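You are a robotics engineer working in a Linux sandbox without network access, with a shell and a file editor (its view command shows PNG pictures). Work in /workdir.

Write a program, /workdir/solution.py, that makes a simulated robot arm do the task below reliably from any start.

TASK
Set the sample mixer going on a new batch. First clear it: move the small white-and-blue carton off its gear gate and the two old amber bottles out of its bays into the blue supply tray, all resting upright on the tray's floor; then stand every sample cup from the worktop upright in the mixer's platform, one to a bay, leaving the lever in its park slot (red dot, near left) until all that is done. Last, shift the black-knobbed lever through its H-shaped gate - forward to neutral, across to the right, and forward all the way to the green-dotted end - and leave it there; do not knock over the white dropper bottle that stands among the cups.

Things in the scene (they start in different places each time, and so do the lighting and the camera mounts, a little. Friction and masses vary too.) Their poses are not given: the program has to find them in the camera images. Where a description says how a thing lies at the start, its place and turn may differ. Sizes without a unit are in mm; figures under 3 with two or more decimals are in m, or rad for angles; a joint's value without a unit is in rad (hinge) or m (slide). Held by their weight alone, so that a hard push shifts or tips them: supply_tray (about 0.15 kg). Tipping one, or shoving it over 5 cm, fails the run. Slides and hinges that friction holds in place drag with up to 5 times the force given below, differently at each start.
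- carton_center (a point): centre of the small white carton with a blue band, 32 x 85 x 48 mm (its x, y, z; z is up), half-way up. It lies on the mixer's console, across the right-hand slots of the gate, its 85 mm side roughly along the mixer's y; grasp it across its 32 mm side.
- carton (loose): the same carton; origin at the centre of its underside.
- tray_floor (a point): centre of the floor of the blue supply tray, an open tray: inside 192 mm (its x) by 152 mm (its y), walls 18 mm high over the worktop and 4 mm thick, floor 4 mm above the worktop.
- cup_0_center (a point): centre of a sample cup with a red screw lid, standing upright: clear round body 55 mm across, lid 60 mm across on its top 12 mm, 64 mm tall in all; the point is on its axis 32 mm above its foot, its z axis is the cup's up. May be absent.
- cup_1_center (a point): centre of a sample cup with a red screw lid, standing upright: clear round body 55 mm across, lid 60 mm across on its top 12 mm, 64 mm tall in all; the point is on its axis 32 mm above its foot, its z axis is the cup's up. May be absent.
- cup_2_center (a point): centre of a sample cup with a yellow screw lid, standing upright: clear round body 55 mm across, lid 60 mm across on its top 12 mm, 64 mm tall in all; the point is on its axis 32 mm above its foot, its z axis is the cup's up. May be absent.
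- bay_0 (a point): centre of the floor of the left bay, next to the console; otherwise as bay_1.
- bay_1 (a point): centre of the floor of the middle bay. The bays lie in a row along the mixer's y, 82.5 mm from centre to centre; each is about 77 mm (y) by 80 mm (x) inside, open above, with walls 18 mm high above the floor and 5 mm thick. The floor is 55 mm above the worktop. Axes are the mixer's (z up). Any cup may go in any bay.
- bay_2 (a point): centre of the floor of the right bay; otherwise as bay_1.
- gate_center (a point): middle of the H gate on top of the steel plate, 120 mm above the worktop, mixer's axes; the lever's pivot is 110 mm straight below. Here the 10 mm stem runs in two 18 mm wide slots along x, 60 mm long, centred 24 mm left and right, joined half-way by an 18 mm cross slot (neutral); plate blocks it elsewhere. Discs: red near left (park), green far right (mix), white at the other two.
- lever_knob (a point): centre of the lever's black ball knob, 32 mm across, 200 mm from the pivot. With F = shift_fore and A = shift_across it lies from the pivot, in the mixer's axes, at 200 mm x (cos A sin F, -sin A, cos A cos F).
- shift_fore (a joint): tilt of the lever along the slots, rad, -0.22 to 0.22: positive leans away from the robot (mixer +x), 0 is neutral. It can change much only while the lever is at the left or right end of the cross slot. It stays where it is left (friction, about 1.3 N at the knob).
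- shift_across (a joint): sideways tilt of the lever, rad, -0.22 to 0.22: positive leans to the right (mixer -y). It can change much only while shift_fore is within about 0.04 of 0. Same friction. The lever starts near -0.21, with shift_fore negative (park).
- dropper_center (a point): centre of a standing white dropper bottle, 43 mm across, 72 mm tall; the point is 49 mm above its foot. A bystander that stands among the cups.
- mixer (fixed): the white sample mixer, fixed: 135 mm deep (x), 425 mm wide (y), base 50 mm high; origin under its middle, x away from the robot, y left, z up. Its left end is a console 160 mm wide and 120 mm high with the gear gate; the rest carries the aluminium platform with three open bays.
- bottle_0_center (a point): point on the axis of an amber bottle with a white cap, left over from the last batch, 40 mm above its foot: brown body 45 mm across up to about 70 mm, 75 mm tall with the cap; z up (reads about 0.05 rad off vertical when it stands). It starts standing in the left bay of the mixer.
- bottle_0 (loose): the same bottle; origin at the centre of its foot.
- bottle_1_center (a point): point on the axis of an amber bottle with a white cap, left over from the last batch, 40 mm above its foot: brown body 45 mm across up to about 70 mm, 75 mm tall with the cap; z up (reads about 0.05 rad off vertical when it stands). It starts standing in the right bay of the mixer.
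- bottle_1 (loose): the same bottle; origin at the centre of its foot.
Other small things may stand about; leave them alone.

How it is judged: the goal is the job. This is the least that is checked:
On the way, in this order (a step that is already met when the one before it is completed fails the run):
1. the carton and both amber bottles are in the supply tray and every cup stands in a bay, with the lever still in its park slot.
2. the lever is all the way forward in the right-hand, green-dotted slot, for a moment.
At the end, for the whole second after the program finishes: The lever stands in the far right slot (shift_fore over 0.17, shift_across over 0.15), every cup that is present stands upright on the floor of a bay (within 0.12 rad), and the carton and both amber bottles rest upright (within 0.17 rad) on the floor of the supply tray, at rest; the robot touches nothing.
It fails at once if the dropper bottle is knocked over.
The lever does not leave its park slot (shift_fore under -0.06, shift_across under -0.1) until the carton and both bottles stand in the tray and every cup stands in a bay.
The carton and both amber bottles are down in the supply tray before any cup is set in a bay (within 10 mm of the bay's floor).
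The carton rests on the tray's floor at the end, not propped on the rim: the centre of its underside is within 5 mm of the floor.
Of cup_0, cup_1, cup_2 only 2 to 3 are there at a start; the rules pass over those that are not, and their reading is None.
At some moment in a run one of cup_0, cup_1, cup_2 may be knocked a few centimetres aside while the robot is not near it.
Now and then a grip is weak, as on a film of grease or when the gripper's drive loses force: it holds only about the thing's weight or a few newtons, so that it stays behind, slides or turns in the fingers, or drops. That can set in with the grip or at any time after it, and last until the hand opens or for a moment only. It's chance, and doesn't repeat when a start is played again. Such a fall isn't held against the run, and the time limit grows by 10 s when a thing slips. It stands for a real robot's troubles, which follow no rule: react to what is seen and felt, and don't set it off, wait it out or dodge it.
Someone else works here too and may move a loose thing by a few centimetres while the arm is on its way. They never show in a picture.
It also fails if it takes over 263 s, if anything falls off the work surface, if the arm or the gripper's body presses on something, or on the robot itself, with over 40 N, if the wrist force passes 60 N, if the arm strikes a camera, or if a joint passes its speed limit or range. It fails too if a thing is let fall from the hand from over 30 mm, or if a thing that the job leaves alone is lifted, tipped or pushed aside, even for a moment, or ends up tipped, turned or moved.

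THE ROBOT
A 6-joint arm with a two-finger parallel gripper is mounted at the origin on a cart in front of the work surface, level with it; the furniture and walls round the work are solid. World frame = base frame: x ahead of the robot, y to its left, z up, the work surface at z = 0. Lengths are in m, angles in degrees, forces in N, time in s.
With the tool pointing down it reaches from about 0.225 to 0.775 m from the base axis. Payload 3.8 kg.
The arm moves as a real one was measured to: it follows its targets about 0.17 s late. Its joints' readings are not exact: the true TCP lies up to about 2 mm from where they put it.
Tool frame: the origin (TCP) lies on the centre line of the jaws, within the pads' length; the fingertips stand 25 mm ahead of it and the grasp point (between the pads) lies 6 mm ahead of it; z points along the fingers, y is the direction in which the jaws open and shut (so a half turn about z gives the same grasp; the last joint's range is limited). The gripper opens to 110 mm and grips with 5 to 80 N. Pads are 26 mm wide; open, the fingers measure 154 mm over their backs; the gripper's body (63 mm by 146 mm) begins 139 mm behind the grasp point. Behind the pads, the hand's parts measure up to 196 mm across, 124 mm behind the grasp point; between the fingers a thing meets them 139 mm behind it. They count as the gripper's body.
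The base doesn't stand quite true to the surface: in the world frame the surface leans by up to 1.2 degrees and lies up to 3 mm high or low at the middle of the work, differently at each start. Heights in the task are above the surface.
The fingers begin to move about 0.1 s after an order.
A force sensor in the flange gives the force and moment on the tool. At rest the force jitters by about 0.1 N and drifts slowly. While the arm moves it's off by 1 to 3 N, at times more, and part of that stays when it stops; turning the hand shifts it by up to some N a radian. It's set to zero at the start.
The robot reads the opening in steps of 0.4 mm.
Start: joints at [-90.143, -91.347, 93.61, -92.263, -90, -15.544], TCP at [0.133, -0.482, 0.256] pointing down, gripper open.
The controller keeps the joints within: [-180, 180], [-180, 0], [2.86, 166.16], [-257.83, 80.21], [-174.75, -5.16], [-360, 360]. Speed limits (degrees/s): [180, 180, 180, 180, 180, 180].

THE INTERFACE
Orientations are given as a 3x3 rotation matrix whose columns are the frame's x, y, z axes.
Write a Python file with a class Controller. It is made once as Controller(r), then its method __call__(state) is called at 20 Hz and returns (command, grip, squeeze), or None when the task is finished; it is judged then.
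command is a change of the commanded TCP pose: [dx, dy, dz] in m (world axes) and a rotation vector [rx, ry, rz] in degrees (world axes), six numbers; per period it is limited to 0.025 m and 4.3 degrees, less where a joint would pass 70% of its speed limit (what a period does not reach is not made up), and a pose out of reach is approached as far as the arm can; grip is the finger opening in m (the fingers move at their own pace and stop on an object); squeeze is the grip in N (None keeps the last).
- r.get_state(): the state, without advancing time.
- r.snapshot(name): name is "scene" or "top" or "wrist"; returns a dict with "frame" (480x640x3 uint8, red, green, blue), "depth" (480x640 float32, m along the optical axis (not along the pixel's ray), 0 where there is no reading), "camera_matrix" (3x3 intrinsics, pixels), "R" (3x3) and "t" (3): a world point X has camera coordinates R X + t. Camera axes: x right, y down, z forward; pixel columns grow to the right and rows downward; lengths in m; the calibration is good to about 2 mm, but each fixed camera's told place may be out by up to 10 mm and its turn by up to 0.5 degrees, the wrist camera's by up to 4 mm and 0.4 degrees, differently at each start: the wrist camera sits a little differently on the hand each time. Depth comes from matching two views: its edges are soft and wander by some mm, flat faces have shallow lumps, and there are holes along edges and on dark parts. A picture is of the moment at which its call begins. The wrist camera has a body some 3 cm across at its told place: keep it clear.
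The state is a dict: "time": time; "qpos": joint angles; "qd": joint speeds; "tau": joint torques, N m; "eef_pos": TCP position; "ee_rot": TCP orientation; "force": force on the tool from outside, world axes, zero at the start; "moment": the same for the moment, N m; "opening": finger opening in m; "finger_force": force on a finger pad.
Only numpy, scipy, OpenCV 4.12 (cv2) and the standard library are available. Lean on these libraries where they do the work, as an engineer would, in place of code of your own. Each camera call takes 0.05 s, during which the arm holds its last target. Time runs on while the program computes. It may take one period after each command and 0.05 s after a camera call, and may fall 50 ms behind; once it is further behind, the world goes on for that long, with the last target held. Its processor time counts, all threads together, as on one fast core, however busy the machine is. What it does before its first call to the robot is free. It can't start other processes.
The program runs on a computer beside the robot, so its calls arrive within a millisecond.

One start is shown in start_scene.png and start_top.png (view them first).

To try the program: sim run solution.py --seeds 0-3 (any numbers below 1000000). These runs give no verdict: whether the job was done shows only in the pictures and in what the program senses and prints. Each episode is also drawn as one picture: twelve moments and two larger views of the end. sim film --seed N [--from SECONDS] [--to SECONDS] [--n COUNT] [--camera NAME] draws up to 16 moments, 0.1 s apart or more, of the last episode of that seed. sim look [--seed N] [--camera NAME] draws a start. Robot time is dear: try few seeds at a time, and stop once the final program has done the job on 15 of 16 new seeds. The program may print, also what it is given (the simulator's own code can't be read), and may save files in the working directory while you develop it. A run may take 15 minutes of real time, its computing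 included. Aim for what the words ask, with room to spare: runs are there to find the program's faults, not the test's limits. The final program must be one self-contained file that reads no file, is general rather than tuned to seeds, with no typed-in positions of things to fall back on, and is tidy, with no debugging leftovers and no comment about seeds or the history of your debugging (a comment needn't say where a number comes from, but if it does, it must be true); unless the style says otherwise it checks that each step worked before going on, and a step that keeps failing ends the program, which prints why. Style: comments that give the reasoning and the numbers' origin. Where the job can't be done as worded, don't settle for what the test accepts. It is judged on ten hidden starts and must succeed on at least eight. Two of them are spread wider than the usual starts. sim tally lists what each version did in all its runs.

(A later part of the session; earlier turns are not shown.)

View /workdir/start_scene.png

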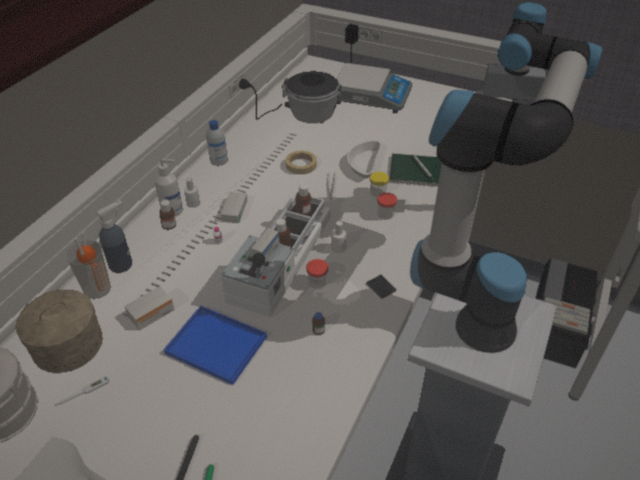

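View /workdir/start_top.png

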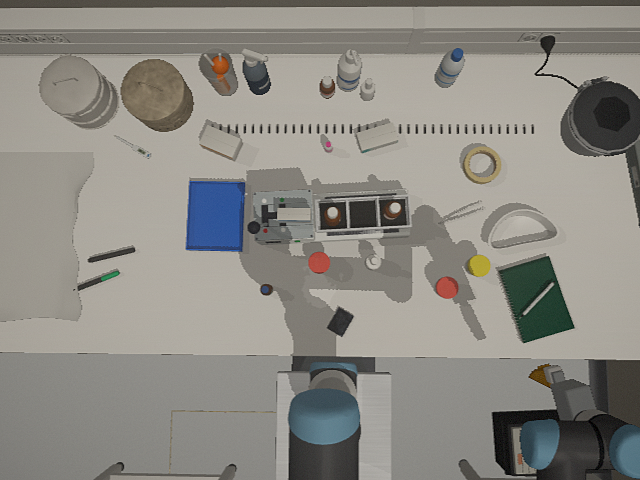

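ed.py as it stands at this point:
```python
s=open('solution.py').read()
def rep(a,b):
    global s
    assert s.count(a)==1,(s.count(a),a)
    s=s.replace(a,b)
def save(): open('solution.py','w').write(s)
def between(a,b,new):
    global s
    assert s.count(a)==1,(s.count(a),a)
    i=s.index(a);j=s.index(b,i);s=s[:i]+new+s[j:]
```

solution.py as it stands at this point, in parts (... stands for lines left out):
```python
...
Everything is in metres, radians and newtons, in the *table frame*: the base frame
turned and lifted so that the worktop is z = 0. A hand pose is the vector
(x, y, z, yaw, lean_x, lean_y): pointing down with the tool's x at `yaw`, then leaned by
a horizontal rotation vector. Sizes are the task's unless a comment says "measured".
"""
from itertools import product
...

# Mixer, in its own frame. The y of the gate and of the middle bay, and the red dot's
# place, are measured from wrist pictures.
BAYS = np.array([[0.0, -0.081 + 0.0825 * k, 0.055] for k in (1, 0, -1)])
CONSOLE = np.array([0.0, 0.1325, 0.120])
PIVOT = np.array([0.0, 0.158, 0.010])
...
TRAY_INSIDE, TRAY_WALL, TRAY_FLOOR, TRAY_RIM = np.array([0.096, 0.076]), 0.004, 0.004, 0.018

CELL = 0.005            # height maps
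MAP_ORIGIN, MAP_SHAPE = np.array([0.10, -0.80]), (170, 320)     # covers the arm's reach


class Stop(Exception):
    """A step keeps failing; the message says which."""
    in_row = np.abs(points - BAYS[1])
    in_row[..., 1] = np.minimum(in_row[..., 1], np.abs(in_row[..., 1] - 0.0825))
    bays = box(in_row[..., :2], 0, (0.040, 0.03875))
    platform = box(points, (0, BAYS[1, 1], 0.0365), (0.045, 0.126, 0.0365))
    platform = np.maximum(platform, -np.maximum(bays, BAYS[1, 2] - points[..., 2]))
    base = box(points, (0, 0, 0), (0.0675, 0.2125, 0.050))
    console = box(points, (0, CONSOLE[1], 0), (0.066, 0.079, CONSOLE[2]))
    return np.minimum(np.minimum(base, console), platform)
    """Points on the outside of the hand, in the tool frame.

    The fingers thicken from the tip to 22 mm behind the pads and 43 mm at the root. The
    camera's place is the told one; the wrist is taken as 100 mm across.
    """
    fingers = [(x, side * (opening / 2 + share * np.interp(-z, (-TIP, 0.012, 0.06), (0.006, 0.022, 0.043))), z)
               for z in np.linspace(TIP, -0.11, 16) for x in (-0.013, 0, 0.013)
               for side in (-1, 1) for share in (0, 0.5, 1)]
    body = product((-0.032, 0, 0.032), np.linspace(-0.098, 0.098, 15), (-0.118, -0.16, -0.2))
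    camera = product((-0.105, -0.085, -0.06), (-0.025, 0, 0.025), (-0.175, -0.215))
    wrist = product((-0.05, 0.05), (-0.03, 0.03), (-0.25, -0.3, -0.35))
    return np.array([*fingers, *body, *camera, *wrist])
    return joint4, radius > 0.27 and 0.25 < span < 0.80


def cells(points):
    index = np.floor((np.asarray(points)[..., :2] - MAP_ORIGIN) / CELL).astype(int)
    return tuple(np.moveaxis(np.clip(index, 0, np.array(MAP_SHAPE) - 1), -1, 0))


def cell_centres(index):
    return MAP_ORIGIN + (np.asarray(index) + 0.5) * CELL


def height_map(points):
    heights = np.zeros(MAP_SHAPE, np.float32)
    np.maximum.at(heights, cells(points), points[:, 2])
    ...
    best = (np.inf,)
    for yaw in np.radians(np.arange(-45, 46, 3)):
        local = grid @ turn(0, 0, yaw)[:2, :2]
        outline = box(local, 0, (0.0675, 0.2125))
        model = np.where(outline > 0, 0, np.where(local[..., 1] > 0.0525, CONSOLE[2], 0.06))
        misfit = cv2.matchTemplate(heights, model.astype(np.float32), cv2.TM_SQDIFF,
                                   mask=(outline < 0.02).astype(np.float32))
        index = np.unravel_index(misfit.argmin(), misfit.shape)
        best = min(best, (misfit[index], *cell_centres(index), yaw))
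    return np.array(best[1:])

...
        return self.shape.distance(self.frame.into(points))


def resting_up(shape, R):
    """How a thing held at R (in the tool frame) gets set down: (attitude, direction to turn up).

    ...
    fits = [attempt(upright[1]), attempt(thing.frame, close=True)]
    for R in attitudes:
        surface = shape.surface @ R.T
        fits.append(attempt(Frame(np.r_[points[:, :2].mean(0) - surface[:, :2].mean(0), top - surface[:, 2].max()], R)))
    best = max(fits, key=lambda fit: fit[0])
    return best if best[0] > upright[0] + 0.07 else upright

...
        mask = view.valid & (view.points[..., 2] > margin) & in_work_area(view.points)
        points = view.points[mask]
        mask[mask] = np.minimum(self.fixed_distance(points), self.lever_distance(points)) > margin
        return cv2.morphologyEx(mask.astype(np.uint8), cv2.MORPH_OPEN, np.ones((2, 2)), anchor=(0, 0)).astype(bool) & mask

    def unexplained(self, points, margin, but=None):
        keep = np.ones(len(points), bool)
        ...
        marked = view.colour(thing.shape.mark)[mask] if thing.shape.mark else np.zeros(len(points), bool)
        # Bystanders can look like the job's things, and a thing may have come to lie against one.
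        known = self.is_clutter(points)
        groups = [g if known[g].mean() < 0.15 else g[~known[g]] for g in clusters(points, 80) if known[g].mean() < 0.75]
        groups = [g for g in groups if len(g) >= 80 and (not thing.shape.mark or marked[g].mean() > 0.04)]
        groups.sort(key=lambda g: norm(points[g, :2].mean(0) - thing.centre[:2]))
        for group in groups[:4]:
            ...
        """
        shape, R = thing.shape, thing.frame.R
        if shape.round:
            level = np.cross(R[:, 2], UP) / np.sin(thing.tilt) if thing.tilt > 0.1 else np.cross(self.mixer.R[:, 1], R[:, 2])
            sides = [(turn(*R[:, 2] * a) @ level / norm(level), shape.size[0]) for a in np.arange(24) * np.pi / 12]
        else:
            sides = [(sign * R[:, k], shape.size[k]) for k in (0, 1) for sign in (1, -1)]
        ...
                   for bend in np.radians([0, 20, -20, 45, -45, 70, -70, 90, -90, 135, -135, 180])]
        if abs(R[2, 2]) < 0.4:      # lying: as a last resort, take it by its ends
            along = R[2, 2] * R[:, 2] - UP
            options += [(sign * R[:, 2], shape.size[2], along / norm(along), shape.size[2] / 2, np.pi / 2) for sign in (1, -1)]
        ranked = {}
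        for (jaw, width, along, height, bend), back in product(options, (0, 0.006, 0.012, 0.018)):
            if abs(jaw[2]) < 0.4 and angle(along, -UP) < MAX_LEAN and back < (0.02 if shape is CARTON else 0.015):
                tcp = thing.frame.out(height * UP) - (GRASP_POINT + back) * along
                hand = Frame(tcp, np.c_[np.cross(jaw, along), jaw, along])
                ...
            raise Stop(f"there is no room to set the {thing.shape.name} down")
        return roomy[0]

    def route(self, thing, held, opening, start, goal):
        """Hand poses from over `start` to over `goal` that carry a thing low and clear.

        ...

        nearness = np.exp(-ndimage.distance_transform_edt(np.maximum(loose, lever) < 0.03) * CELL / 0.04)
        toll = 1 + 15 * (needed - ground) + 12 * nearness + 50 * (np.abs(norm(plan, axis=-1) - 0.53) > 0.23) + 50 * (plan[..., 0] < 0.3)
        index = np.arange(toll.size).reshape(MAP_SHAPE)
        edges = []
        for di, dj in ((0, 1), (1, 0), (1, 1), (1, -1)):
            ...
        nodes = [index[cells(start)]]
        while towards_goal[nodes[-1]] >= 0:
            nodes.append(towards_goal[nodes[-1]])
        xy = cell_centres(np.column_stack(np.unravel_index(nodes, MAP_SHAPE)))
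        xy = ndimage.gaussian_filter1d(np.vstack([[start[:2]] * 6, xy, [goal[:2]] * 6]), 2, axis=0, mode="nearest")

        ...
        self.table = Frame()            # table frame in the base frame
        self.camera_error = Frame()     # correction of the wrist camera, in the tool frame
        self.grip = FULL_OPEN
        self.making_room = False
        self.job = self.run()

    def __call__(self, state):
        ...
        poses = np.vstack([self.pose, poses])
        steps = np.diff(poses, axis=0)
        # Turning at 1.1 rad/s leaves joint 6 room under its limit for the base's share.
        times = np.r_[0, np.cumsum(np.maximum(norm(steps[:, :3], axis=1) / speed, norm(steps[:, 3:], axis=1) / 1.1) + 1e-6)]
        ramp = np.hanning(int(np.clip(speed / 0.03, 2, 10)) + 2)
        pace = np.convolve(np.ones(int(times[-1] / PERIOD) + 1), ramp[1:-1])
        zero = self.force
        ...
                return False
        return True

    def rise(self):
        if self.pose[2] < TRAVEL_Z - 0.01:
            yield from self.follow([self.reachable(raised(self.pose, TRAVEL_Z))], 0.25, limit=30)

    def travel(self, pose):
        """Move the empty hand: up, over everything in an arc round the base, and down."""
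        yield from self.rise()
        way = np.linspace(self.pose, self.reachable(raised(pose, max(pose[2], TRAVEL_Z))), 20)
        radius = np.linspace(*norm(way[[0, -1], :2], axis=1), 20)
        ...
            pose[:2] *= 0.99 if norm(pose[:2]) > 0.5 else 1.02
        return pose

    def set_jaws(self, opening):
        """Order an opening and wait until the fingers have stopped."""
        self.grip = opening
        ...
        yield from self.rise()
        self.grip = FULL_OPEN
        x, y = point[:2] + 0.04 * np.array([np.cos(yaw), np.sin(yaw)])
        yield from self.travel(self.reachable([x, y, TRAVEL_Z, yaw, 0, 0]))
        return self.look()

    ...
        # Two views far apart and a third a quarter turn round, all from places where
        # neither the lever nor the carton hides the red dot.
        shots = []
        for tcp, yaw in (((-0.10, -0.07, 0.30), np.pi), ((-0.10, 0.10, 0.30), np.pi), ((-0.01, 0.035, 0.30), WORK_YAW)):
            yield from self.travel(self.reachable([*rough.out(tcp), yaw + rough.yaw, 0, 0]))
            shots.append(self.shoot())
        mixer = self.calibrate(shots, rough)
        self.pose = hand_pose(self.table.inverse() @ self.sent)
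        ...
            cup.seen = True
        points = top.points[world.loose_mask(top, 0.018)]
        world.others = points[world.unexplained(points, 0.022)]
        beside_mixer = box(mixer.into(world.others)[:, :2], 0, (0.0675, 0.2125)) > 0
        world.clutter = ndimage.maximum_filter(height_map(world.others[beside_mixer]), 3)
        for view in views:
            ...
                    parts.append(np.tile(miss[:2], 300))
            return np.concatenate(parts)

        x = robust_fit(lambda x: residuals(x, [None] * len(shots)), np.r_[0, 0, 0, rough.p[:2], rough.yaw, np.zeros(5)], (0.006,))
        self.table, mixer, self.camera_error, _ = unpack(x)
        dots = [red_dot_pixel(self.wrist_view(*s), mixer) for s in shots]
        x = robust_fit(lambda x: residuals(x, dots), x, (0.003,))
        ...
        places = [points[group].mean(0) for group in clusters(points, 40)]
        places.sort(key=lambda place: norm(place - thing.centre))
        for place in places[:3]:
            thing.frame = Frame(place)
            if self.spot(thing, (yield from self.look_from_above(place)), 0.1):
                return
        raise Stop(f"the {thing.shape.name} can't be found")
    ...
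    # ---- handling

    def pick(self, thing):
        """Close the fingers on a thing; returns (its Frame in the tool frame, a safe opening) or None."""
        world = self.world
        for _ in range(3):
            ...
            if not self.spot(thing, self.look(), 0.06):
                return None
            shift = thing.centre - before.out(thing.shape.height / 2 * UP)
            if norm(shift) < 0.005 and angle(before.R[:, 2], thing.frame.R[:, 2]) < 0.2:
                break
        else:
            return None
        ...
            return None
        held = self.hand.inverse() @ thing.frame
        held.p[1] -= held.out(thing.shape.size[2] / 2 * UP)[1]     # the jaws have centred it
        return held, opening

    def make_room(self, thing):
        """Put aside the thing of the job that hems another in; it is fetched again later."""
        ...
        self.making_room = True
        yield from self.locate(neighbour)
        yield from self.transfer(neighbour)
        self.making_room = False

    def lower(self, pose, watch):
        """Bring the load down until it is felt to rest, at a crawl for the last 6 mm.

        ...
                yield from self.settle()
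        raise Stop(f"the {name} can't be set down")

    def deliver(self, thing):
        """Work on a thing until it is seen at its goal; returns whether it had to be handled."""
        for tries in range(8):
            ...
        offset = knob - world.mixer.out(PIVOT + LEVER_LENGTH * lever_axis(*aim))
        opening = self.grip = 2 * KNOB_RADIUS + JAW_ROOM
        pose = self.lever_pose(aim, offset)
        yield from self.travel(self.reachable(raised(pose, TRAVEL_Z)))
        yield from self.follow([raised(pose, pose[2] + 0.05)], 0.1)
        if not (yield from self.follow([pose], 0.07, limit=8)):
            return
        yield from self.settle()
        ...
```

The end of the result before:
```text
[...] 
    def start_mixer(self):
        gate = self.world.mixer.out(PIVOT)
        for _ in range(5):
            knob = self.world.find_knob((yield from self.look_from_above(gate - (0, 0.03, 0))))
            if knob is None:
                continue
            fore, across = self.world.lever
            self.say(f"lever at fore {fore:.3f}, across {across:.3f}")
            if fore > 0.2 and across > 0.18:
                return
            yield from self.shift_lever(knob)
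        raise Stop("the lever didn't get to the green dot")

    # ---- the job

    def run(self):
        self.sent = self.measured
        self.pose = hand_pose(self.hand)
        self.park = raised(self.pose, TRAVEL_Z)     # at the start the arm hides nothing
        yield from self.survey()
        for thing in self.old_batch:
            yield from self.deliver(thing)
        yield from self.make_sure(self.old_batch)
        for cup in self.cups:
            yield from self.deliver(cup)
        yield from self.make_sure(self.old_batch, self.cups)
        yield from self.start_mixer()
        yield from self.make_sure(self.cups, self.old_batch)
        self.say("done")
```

```bash
cd /workdir; python3 - <<'E'
from ed import *
rep('''Sizes are the task's unless a comment says "measured".''','''Sizes come from the task, or else from wrist pictures.''')
rep("(-0.105, -0.085, -0.06), (-0.025, 0, 0.025)","(-0.105, -0.085, -0.06), (-0.02, 0.01, 0.04)")
rep("The\n    camera's place is the told one; the wrist is taken as 100 mm across.","The\n    camera's box surrounds its told place; the wrist is taken as 100 mm across.")
rep('''        groups = [g if known[g].mean() < 0.15 else g[~known[g]] for g in clusters(points, 80) if known[g].mean() < 0.75]
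''','''        own = ~known | (marked & (thing.shape is CUP))
        groups = [g if known[g].mean() < 0.15 else g[own[g]] for g in clusters(points, 80) if known[g].mean() < 0.75]
''')
rep('''        return cv2.morphologyEx(mask.astype(np.uint8), cv2.MORPH_OPEN, np.ones((2, 2)), anchor=(0, 0)).astype(bool) & mask
''','''        return ndimage.binary_opening(mask, np.ones((2, 2)))
''')
rep('''            level = np.cross(R[:, 2], UP) / np.sin(thing.tilt) if thing.tilt > 0.1 else np.cross(self.mixer.R[:, 1], R[:, 2])
''','''            level = np.cross(R[:, 2], UP if thing.tilt > 0.1 else self.mixer.R[:, 1])
''')
rep('''            options += [(sign * R[:, 2], shape.size[2], along / norm(along), shape.size[2] / 2, np.pi / 2) for sign in (1, -1)]
''','''            options += [(sign * R[:, 2], shape.size[2], along / norm(along), shape.size[2] / 2, np.pi / 2)
                        for sign in (1, -1)]
''')
rep('''        ranked = {}
''','''        # Backing off clears the tips of a low wall, or of the worktop when the hand leans.
        backs = (0, 0.006, 0.012) if shape.round else (0, 0.006, 0.012, 0.018)
        ranked = {}
''')
rep("product(options, (0, 0.006, 0.012, 0.018))","product(options, backs)")
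rep(" and back < (0.02 if shape is CARTON else 0.015):",":")
rep('''        fits.append(attempt(Frame(np.r_[points[:, :2].mean(0) - surface[:, :2].mean(0), top - surface[:, 2].max()], R)))
''','''        foot = np.r_[points[:, :2].mean(0) - surface[:, :2].mean(0), top - surface[:, 2].max()]
        fits.append(attempt(Frame(foot, R)))
''')
between('    def route(self','        index = np.arange(toll.size)','''    def heights(self, but):
        """Height maps of the ground a dropped load would land on, and of all it could knock."""
        plan = np.dstack([PLAN, np.zeros(MAP_SHAPE)])
        in_mixer, in_tray = self.mixer.into(plan)[..., :2], self.tray.into(plan)[..., :2]
        ground = np.max([(box(in_mixer, 0, MIXER_HALF) < 0) * BAY_WALL_TOP,
                         (box(in_mixer, CONSOLE[:2], (MIXER_HALF[0], 0.08)) < 0) * CONSOLE[2],
                         (box(in_tray, 0, TRAY_INSIDE + TRAY_WALL) < 0) * TRAY_RIM], axis=0)
        stem = np.linspace(PIVOT, PIVOT + LEVER_LENGTH * lever_axis(*self.lever), 12)[6:]
        lever = [(norm(in_mixer - p[:2], axis=-1) < radius) * (p[2] + radius)
                 for p, radius in zip(stem, [0.008] * 5 + [KNOB_RADIUS])]
        loose = height_map(np.vstack([self.others] + [t.surface for t in self.things if t.seen and t is not but]))
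        return ground, np.max([loose, *lever], axis=0)

    def route(self, thing, held, opening, start, goal):
        """Hand poses from over `start` to over `goal` that carry a thing low and clear.

        A grip can fail at any time, so the route is the cheapest by length, by the height
        the load would fall and by its nearness to things it could knock over.
        """
        ground, loose = self.heights(but=thing)

        # How far the hand and its load hang under the TCP, cell by cell, at any turn on
        # the way. Grown by 10 mm sideways and 25 mm downwards for errors and for sliding.
        outline = np.vstack([hand_points(opening), held.out(thing.shape.surface)])
        swept = np.vstack([outline @ hand_frame(p).R.T for p in np.linspace(start, goal, 9)])
        swept = swept[swept[:, 2] < 0.2]
        reach = int(np.abs(swept[:, :2]).max() / CELL) + 4
        hang = np.full((2 * reach + 1,) * 2, -1.0)
        np.maximum.at(hang, tuple((reach - np.rint(swept[:, :2] / CELL).astype(int)).T), 0.025 - swept[:, 2])
        hang = ndimage.maximum_filter(hang, footprint=cv2.getStructuringElement(cv2.MORPH_ELLIPSE, (5, 5)))
        needed = ndimage.grey_dilation(np.maximum(ground, loose), structure=hang, footprint=hang > -1, mode="constant")

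        nearness = np.exp(-ndimage.distance_transform_edt(loose < 0.03) * CELL / 0.04)
        off_limits = (PLAN[..., 0] < 0.3) | (norm(PLAN, axis=-1) > 0.76)    # the worktop's edge; the end of reach
        toll = 1 + 15 * (needed - ground) + 12 * nearness + 50 * off_limits
''')
rep("# covers the arm's reach\n","# covers the arm's reach\nPLAN = MAP_ORIGIN + (np.moveaxis(np.indices(MAP_SHAPE), 0, -1) + 0.5) * CELL     # cell centres\n")
between('def cell_centres(index):','def height_map','')
rep("*cell_centres(index), yaw","*PLAN[index], yaw")
rep("xy = cell_centres(np.column_stack(np.unravel_index(nodes, MAP_SHAPE)))","xy = PLAN.reshape(-1, 2)[nodes]")
rep("BAYS = np.array(","MIXER_HALF, BAY_WALL_TOP = (0.0675, 0.2125), 0.073\nBAYS = np.array(")
rep("box(points, (0, BAYS[1, 1], 0.0365), (0.045, 0.126, 0.0365))","box(points, (0, BAYS[1, 1], 0), (0.045, 0.126, BAY_WALL_TOP))")
rep("(0.0675, 0.2125, 0.050)","(*MIXER_HALF, 0.050)")
rep("box(local, 0, (0.0675, 0.2125))","box(local, 0, MIXER_HALF)")
rep("[:, :2], 0, (0.0675, 0.2125)) > 0","[:, :2], 0, MIXER_HALF) > 0")
rep('''        times = np.r_[0, np.cumsum(np.maximum(norm(steps[:, :3], axis=1) / speed, norm(steps[:, 3:], axis=1) / 1.1) + 1e-6)]
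''','''        durations = np.maximum(norm(steps[:, :3], axis=1) / speed, norm(steps[:, 3:], axis=1) / 1.1)
        times = np.r_[0, np.cumsum(durations + 1e-6)]
''')
between('    def rise(self):','    def set_jaws','''    def way_up(self, pose):
        """Poses up to the travelling height: plumb, except where reach runs out."""
        return [within_reach(raised(pose, z)) for z in np.linspace(pose[2], max(pose[2], TRAVEL_Z), 8)]

    def rise(self):
        if self.pose[2] < TRAVEL_Z - 0.01:
            yield from self.follow(self.way_up(self.pose), 0.25, limit=30)

    def travel(self, pose):
        """Move the empty hand: up, over everything in an arc round the base, and down."""
        yield from self.rise()
        descent = self.way_up(pose)[::-1]
        arc = np.linspace(self.pose, descent[0], 20)
        radius = np.linspace(*norm(arc[[0, -1], :2], axis=1), 20)
        arc[:, :2] *= (radius / norm(arc[:, :2], axis=1))[:, None]
        for leg in (arc, descent, descent[-1:]):      # the last makes up for steps cut short
            if norm(leg[-1] - self.pose) > 1e-4 and not (yield from self.follow(leg, 0.3)):
                raise Stop("the hand met something on its way")
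            if norm(descent[-1] - self.pose) < 1e-4:
                yield from self.settle()

''')
rep('''def cells(points):''','''def within_reach(pose):
    """The pose, drawn towards the middle of the arm's range as far as reach demands."""
    pose = np.array(pose, float)
    for _ in range(40):
        if inner_wrist(hand_frame(pose))[1]:
            break
        pose[:2] *= 0.99 if norm(pose[:2]) > 0.5 else 1.02
    return pose


def cells(points):''')
rep("self.travel(self.reachable([x, y, TRAVEL_Z, yaw, 0, 0]))","self.travel([x, y, TRAVEL_Z, yaw, 0, 0])")
rep('''        for tcp, yaw in (((-0.10, -0.07, 0.30), np.pi), ((-0.10, 0.10, 0.30), np.pi), ((-0.01, 0.035, 0.30), WORK_YAW)):
            yield from self.travel(self.reachable([*rough.out(tcp), yaw + rough.yaw, 0, 0]))
''','''        for x, y, yaw in ((-0.10, -0.07, np.pi), (-0.10, 0.10, np.pi), (-0.01, 0.035, WORK_YAW)):
            yield from self.travel([*rough.out((x, y, 0.30)), yaw + rough.yaw, 0, 0])
''')
rep('''        yield from self.travel(self.reachable(raised(pose, TRAVEL_Z)))
        yield from self.follow([raised(pose, pose[2] + 0.05)], 0.1)
''','''        yield from self.travel(raised(pose, TRAVEL_Z))
''')
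rep('''        x = robust_fit(lambda x: residuals(x, [None] * len(shots)), np.r_[0, 0, 0, rough.p[:2], rough.yaw, np.zeros(5)], (0.006,))
''','''        # Depth alone gets near enough to pick the red dot out.
        x = np.r_[0, 0, 0, rough.p[:2], rough.yaw, np.zeros(5)]
        x = robust_fit(lambda x: residuals(x, [None] * len(shots)), x, (0.006,))
''')
rep("            thing.frame = Frame(place)\n","            thing.frame = Frame(place - thing.centre) @ thing.frame\n")
rep('''            if norm(shift) < 0.005 and angle(before.R[:, 2], thing.frame.R[:, 2]) < 0.2:
''','''            axes = (2,) if thing.shape.round else (0, 2)
            if norm(shift) < 0.005 and all(angle(before.R[:, k], thing.frame.R[:, k]) < 0.2 for k in axes):
''')
rep("returns (its Frame in the tool frame, a safe opening) or None.","returns the Load, or None if that failed.")
rep("        return held, opening\n","        return Load(thing, held, self.state[\"opening\"], opening, self.pose)\n")
rep('''def resting_up(''','''class Load:
    """A thing in the jaws."""

    def __init__(self, thing, held, width, safe_opening, origin):
        self.thing, self.width, self.origin = thing, width, origin      # origin: hand pose of the grasp
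        self.held = self.grasped = held     # its Frame in the tool frame: now, and at the grasp
        self.release = min(safe_opening, width + 0.02)
        self.rest = self.tray = None        # Frame it is to rest at, and the tray's when that was chosen


def resting_up(''')
between('    def lower(self, pose, watch):','    def deliver(self','''    def shut(self):
        """The jaws have closed further: the load has left them, wholly or partly."""
        return self.state["opening"] < self.load.width - 0.006

    def weak(self):
        return self.shut() or self.state["finger_force"] < 0.7 * SQUEEZE

    def lower(self, pose):
        """Bring the load down until it is felt to rest, at a crawl for the last 6 mm.

        The arm is stiff (some 20 N a millimetre) and late, so it touches at 12 mm/s.
        """
        yield from self.follow([raised(pose, self.pose[2])], 0.08)
        yield from self.settle()
        near = raised(pose, min(pose[2] + 0.006, self.pose[2]))
        if not self.shut() and (yield from self.follow([near], 0.07, limit=7, watch=self.shut)):
            yield from self.settle()
            yield from self.follow([raised(pose, pose[2] - 0.006)], 0.012, limit=3, watch=self.shut)
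        yield from self.wait(0.2)

    def put_back(self, sag=0.0):
        """Return a load that has slid down by `sag`, or is weakly held, for a fresh grasp."""
        load, thing = self.load, self.load.thing
        self.say(f"weak grip on the {thing.shape.name}: putting it back")
        if not self.shut():
            yield from self.lower(raised(load.origin, load.origin[2] + sag))
        thing.frame = hand_frame(load.origin) @ load.grasped
        thing.tumbled = thing.tumbled or self.shut()
        yield from self.set_jaws(load.release)

    def lift(self):
        """Lift the load 15 mm and see that it came along; False, having let go, if not."""
        load, thing = self.load, self.load.thing
        load.grasped = self.see_in_hand(thing, load.held) or load.held
        yield from self.follow([raised(load.origin, load.origin[2] + 0.015)], 0.08, watch=self.weak)
        yield from self.settle()
        load.held = None if self.shut() else self.see_in_hand(thing, load.grasped)
        sag = (Thing(thing.shape, self.hand @ load.grasped).centre - thing.centre)[2] if load.held else 0.0
        if load.held and sag < 0.004 and not self.weak():
            return True
        yield from self.put_back(sag)
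        return False

    def destination(self):
        """The hand pose to set the load down with; a resting pose once chosen is kept while it serves."""
        load, world = self.load, self.world
        thing, held, release = load.thing, load.held, load.release
        goal = None
        if load.rest and norm(world.tray.p - load.tray.p) < 0.005:
            goal, room = world.choose(thing, [hand_pose(load.rest @ held.inverse())], release, held)
            goal = goal if room > 0.3 and norm(goal[4:]) < MAX_LEAN + 0.2 else None
        if goal is None:
            goal = None if self.making_room else world.goal_pose(thing, held, release)
            goal = world.spare_pose(thing, held, release, self.pose) if goal is None else goal
            load.rest, load.tray = hand_frame(goal) @ held, world.tray
        if abs(wrap(goal[3] - self.pose[3])) < 0.3:     # no full turn at the ends of the yaw range
            goal[3] = self.pose[3] + wrap(goal[3] - self.pose[3])
        return goal

    def transfer(self, thing):
        """One try at taking a thing to its goal, or to a better attitude on the way there."""
        name = thing.shape.name
        load = self.load = yield from self.pick(thing)
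        if load is None or not (yield from self.lift()):
            return
        for stage in range(6):
            goal = self.destination()
            arrived = norm(goal[:2] - self.pose[:2]) < 0.012 and norm(goal[3:] - self.pose[3:]) < 0.15
            if arrived:
                yield from self.lower(goal)
            else:
                route = self.world.route(thing, load.held, load.width, self.pose, goal)
                watch = self.shut if stage else self.weak
                risen = yield from self.follow([raised(self.pose, route[0, 2])], 0.15, watch=watch)
                if watch() and not self.shut():     # weak while still over the place it came from
                    yield from self.put_back()
                    return
                if risen:
                    yield from self.follow(route, 0.18, limit=12, watch=self.shut)
                yield from self.settle()

            if self.shut():     # it is gone, unless the jaws have caught a narrower part
                yield from self.set_jaws(0)
                load.width = self.state["opening"]
                if load.width < 0.6 * thing.shape.size[0]:
                    self.say(f"the {name} was dropped")
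                    thing.frame, thing.seen, thing.tumbled = self.hand @ load.held, False, True
                    yield from self.set_jaws(load.release)
                    return
            load.held = self.see_in_hand(thing, load.held) or load.held
            thing.frame = self.hand @ load.held

            if arrived:
                if thing.surface[:, 2].min() < load.rest.out(thing.shape.surface)[:, 2].min() + 0.008:
                    yield from self.set_jaws(load.release)
                    return
                self.say(f"the {name} met something on its way down")
                yield from self.follow([raised(self.pose, self.pose[2] + 0.02)], 0.08, watch=self.shut)
                yield from self.settle()
        raise Stop(f"the {name} can't be set down")

''')
rep("        self.making_room = False\n        self.job","        self.load, self.making_room = None, False\n        self.job")
save()
E
grep -n "reachable(" solution.py; awk 'length>120' solution.py
for s in $(seq 100 139); do sim look --seed $s --camera top; done | awk '{print $2}' > looks.txt
python3 -c "
import cv2,numpy as np
R=[]
for f in open('looks.txt').read().split():
    im=cv2.imread(f);h=cv2.cvtColor(im,cv2.COLOR_BGR2HSV).astype(int);h[...,0]=(h[...,0]+15)%180-15
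    m=((h[...,1]>75)&(h[...,0]<45)).astype(np.uint8);m[:200]=0;m[345:]=0
    m=cv2.erode(m,np.ones((7,7)));n,l,s,c=cv2.connectedComponentsWithStats(m)
    o=[np.median(h[l==k],0).astype(int).tolist() for k in range(1,n) if s[k,4]>80];R+=o;print(len(o),end=' ')
R=np.array(R);print()
for g in(R[R[:,0]<12],R[R[:,0]>=12]):print(g.min(0),g.max(0))
cv2.imwrite('m.png',np.vstack([np.hstack([cv2.imread(f)[110:350,130:530] for f in open('looks.txt').read().split()[i:i+5]]) for i in range(0,40,5)]))
"
```

View /workdir/m.png

```text
3 3 2 2 2 2 3 2 2 2 3 2 3 3 2 2 3 3 3 3 2 2 2 2 3 3 3 2 2 3 2 2 3 2 3 3 3 3 3 2 
[  3 115 151] [  5 176 180]
[ 26 110 129] [ 31 204 183]
```

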